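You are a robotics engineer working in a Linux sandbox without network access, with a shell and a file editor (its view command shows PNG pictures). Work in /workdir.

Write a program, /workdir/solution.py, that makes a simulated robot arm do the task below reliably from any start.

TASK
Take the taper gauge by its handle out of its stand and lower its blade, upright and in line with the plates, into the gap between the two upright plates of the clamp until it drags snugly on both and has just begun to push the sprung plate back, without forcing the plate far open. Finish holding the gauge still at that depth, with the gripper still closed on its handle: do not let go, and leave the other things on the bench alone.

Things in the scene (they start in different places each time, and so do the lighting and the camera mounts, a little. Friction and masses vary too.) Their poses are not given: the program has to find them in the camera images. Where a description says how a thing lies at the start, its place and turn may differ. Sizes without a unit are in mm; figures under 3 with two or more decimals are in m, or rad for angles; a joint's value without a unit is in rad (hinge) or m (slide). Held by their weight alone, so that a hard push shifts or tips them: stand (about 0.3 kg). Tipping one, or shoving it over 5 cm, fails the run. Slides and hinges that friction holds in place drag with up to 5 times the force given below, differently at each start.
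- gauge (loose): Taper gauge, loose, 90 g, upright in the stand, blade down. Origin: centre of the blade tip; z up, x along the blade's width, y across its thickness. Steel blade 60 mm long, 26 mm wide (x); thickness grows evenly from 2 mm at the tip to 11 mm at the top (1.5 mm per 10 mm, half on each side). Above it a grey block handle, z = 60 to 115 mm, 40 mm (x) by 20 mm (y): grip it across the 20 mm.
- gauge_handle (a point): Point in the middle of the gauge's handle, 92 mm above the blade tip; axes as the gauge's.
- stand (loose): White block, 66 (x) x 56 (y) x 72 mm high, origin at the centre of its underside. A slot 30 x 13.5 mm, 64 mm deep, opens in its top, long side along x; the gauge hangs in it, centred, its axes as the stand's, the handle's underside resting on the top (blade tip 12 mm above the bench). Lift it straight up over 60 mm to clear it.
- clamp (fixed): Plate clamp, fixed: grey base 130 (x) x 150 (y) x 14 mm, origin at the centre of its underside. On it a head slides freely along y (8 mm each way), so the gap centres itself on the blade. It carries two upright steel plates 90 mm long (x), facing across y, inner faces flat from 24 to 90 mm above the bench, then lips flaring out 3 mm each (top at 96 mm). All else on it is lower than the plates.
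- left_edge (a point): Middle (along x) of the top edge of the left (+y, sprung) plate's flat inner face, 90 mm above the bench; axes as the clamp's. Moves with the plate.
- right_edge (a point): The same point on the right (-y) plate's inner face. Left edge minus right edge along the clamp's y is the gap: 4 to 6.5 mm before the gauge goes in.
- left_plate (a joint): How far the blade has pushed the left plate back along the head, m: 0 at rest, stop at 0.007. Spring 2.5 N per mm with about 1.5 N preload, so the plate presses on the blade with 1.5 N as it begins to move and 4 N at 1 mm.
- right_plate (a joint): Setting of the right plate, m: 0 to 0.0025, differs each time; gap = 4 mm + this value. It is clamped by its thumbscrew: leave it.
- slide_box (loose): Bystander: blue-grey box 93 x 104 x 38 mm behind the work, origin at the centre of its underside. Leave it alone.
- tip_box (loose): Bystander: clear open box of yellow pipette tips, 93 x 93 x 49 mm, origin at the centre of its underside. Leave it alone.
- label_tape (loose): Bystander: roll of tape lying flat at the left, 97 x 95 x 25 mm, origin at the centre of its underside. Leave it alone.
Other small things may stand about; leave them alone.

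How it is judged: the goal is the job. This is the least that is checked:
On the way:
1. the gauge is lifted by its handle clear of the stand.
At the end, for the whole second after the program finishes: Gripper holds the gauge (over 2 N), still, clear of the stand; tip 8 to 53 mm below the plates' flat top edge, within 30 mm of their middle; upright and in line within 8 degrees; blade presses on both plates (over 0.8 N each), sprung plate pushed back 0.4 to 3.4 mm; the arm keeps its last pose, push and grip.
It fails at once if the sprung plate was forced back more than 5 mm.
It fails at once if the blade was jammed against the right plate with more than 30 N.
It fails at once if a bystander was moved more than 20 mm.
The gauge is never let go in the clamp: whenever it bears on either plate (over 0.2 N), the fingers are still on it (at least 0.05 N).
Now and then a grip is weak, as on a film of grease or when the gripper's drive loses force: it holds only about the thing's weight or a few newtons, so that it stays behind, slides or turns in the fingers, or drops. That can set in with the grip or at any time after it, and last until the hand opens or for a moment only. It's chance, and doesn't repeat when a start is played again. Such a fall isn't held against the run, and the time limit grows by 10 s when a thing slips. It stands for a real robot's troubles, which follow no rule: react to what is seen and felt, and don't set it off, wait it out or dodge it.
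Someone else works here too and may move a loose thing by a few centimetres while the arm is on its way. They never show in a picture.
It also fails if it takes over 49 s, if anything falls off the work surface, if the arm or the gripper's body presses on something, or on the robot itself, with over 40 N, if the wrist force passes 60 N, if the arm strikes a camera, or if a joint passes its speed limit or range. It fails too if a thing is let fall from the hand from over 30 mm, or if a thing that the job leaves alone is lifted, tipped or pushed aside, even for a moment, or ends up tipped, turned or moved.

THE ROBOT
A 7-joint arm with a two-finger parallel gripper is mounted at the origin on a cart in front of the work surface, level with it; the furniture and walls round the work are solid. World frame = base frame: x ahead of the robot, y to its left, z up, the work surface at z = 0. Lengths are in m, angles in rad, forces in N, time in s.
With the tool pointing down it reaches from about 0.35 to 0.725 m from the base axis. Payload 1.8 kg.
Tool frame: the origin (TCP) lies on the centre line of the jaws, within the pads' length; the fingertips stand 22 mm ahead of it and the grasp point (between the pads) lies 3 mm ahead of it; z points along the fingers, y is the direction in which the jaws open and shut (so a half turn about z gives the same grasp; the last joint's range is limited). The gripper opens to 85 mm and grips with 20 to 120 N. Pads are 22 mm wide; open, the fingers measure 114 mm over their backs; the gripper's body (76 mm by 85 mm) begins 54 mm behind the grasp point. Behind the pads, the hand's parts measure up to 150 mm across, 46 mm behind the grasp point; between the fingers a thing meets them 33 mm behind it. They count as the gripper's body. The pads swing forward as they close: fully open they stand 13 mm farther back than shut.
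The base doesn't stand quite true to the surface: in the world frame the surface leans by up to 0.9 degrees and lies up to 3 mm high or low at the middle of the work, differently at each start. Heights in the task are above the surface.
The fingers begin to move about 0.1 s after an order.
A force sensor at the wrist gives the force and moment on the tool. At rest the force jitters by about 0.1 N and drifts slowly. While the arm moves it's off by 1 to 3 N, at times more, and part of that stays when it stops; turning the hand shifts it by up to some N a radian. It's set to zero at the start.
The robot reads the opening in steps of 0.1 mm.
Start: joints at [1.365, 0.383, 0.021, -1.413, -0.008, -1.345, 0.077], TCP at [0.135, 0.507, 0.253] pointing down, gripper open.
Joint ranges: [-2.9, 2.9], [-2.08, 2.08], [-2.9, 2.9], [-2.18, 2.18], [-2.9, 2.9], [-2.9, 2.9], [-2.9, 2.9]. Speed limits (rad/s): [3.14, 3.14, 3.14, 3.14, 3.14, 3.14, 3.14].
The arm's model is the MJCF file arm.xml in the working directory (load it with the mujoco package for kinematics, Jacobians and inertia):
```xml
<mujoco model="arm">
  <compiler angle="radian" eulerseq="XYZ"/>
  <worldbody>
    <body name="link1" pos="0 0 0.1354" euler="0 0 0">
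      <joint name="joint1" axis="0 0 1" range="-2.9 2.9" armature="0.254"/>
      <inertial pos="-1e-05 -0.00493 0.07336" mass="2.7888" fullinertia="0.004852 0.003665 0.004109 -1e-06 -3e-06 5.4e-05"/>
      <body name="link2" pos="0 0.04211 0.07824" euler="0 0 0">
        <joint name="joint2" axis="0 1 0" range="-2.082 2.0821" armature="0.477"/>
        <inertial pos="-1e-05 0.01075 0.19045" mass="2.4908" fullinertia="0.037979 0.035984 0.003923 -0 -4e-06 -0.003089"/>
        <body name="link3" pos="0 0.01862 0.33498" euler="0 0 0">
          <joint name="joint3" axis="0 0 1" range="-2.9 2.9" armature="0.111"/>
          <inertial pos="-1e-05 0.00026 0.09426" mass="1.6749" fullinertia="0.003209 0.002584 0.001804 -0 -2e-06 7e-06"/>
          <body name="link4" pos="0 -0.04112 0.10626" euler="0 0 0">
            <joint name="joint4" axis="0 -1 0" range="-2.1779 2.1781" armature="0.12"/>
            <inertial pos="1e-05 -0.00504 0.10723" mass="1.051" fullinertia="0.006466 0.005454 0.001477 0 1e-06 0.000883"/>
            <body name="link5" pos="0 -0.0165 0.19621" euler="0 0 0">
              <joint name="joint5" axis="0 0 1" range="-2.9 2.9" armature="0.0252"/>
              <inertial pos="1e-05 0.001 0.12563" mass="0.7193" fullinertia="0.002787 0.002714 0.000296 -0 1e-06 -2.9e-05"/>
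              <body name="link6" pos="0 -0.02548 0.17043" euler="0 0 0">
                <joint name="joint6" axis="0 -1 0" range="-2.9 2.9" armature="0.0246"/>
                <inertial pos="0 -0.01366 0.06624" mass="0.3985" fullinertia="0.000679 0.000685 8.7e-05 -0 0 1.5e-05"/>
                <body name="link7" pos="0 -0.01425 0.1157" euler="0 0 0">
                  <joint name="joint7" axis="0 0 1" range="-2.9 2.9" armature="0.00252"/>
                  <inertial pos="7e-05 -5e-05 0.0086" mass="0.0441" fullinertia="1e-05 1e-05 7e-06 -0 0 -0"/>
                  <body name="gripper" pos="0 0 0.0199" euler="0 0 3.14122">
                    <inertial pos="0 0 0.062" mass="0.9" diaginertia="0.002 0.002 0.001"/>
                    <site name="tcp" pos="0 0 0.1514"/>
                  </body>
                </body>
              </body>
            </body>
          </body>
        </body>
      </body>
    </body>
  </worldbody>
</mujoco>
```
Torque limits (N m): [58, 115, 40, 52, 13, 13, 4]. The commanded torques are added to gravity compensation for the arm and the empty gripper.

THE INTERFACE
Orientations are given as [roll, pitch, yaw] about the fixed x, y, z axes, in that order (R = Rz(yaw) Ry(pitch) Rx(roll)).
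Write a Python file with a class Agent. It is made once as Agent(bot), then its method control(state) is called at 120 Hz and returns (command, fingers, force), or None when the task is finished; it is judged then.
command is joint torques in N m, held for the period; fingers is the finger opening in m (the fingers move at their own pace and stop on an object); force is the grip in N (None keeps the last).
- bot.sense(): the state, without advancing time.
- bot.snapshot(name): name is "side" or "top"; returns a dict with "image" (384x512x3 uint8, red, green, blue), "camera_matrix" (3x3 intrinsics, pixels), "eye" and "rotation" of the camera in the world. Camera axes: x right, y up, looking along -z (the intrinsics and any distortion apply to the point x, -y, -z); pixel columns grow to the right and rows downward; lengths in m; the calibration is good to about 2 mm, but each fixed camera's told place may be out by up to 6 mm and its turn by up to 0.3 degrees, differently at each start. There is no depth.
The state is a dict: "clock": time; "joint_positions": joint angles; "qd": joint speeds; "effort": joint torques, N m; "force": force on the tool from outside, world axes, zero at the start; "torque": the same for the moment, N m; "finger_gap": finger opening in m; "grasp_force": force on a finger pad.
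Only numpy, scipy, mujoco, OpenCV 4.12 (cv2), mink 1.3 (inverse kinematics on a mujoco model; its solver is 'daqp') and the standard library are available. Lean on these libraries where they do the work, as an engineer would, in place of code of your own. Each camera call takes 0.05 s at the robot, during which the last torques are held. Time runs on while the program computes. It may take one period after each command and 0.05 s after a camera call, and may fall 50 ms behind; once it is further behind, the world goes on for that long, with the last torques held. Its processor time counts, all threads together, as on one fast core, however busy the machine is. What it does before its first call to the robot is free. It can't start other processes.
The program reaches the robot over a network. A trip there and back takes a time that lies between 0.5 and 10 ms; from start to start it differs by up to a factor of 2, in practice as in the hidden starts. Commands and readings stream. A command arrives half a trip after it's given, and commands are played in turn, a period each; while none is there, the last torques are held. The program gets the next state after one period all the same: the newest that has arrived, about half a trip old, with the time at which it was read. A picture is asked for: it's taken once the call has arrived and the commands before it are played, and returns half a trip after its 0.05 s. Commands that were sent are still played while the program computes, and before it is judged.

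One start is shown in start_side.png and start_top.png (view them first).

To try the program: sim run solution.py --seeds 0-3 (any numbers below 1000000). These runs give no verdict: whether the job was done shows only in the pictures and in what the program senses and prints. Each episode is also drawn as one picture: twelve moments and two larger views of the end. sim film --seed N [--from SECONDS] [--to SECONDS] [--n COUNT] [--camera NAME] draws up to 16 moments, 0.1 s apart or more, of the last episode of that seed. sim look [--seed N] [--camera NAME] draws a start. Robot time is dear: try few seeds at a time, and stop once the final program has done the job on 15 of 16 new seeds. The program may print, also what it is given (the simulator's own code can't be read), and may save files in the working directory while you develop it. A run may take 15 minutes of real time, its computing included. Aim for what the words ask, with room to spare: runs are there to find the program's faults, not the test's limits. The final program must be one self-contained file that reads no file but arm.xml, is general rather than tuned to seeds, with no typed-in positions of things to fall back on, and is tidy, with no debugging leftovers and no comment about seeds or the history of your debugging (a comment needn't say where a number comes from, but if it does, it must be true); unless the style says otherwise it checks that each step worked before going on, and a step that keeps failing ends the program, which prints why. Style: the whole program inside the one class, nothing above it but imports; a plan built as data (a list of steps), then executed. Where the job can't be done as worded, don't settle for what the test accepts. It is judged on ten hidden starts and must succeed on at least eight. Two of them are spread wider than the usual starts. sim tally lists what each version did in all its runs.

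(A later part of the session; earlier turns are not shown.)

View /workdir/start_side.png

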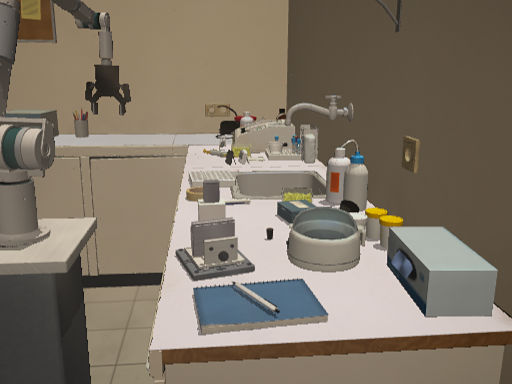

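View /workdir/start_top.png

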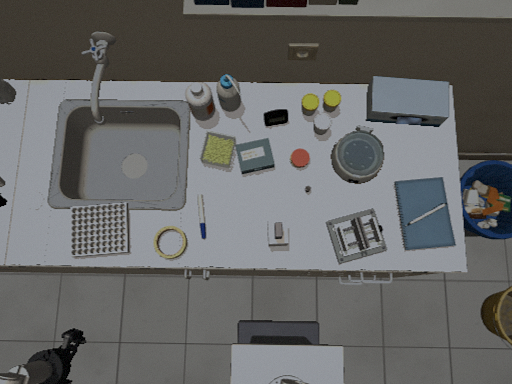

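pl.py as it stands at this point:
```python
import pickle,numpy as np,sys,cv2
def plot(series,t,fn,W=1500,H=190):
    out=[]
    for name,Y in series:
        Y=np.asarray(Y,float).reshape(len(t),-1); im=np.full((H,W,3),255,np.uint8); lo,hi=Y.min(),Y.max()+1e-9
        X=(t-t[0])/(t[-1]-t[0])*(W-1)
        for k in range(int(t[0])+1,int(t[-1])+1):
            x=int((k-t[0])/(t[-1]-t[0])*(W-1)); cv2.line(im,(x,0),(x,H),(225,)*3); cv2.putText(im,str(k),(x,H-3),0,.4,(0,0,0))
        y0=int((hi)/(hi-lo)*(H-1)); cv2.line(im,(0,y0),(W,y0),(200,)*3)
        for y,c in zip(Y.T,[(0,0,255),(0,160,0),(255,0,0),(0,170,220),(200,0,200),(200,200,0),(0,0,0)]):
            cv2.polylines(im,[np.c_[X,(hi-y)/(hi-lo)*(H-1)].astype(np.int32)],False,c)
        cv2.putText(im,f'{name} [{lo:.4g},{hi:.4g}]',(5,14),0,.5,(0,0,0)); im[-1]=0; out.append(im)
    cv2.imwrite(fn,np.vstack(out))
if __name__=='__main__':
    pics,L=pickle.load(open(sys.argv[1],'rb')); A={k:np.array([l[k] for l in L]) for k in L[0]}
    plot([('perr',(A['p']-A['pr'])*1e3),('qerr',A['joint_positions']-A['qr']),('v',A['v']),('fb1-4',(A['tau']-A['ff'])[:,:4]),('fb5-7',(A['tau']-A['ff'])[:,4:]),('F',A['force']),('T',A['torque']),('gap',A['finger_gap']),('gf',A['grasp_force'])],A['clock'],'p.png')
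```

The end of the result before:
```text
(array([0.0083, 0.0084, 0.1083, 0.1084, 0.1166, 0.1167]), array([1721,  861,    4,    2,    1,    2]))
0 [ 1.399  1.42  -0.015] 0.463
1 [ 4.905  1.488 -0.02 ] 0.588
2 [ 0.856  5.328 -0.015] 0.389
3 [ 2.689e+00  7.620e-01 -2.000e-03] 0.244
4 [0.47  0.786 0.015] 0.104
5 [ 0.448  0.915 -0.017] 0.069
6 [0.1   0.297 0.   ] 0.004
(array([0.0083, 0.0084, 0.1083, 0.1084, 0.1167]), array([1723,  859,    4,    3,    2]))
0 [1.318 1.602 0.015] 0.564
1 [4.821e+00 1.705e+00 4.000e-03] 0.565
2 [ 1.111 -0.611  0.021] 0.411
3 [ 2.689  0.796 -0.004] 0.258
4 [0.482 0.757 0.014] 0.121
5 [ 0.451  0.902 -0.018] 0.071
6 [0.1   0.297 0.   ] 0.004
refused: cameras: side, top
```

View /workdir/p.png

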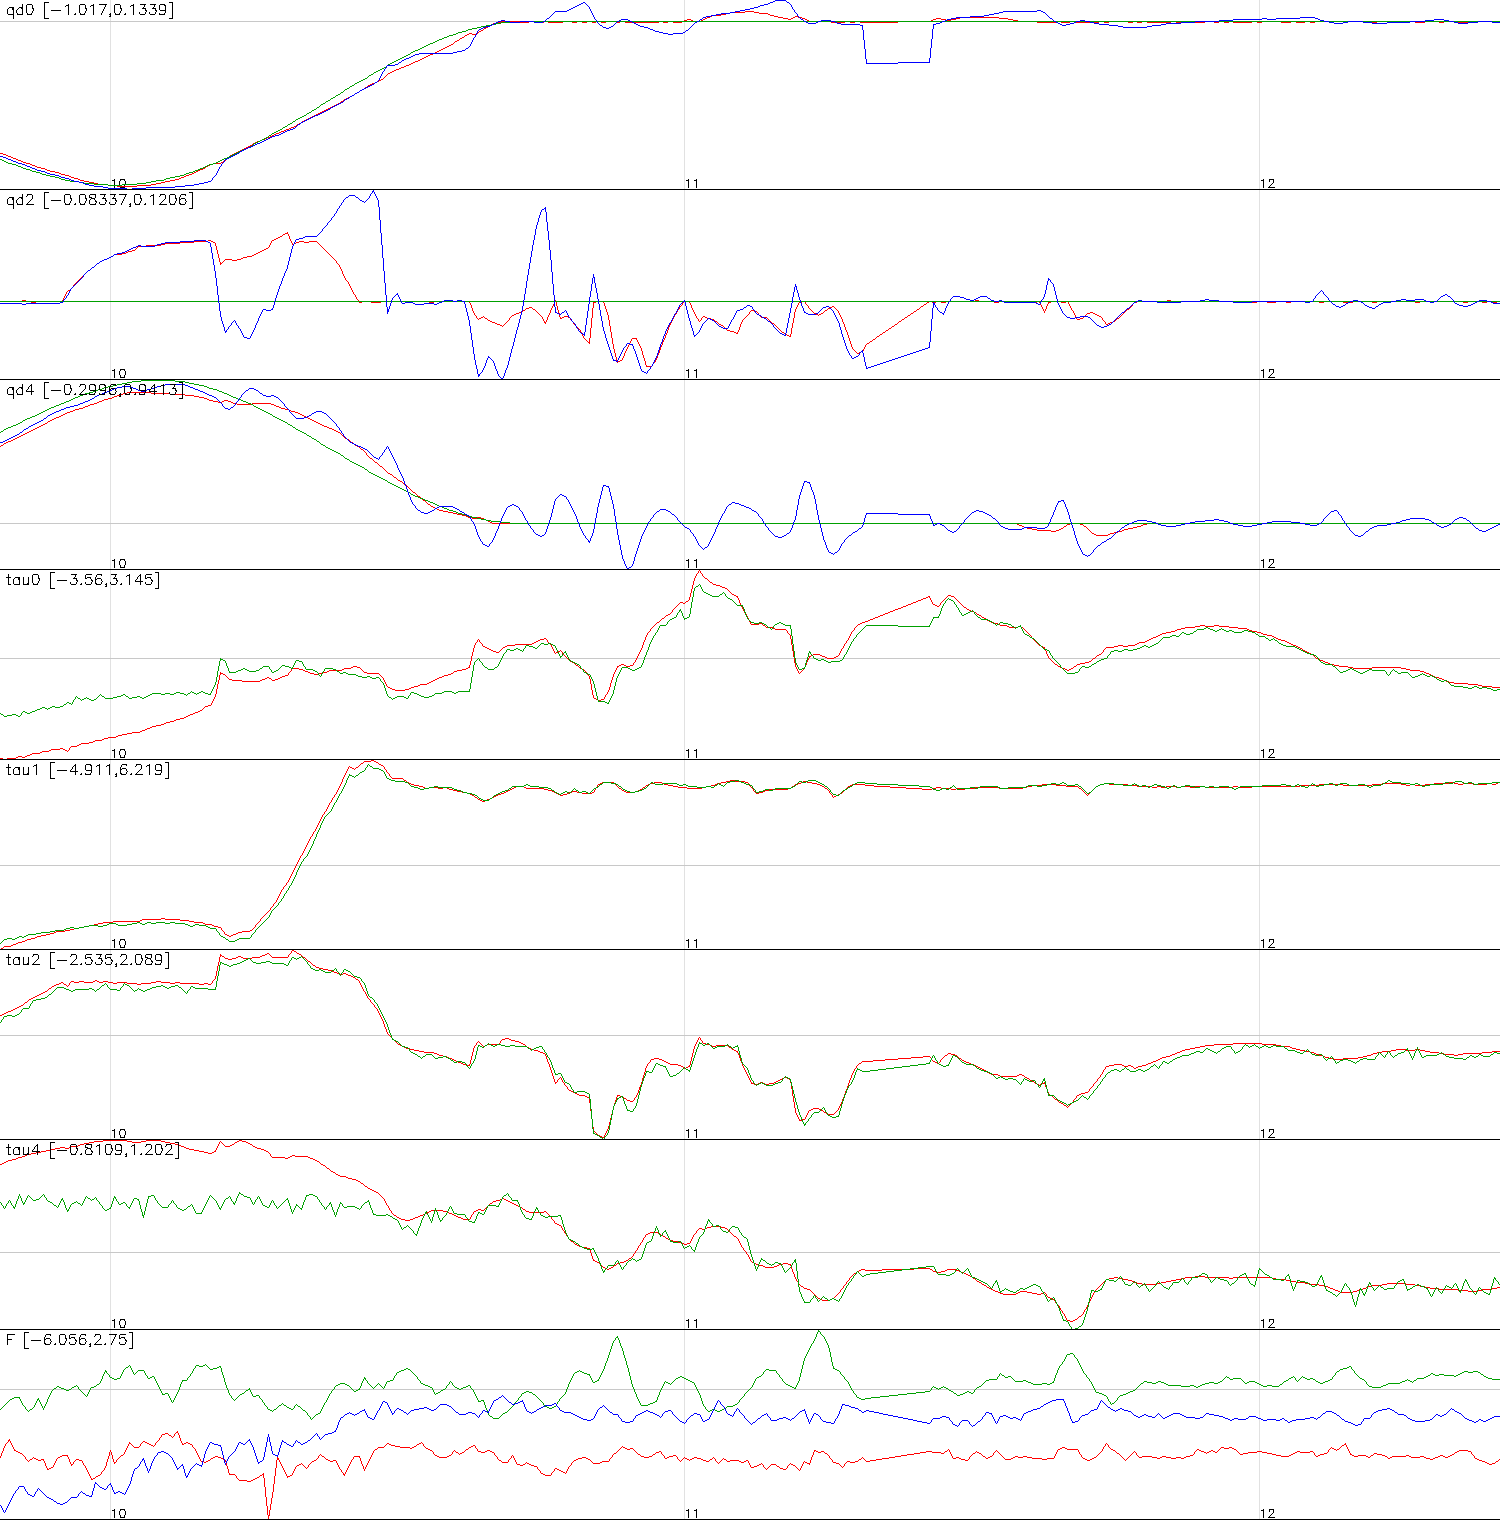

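```bash
cd /workdir; python - <<'E'
import pickle,numpy as np
from pl import plot
pics,L=pickle.load(open(f'd2/0.pkl','rb')); A={k:np.array([l[k] for l in L]) for k in L[0]}
t=A['clock'];q=A['joint_positions'];qd=A['qd']
d=np.diff(q,axis=0)-(qd[1:]+qd[:-1])/2*np.diff(t)[:,None]
b=np.cumsum(d,0)
plot([('b%d'%j,b[:,j]*1e3) for j in range(7)]+[('eff',A['effort'])],t[1:],'p.png') if 0 else plot([('b%d'%j,b[:,j]*1e3) for j in range(7)]+[('q',q[1:])],t[1:],'p.png')
E
```

View /workdir/p.png

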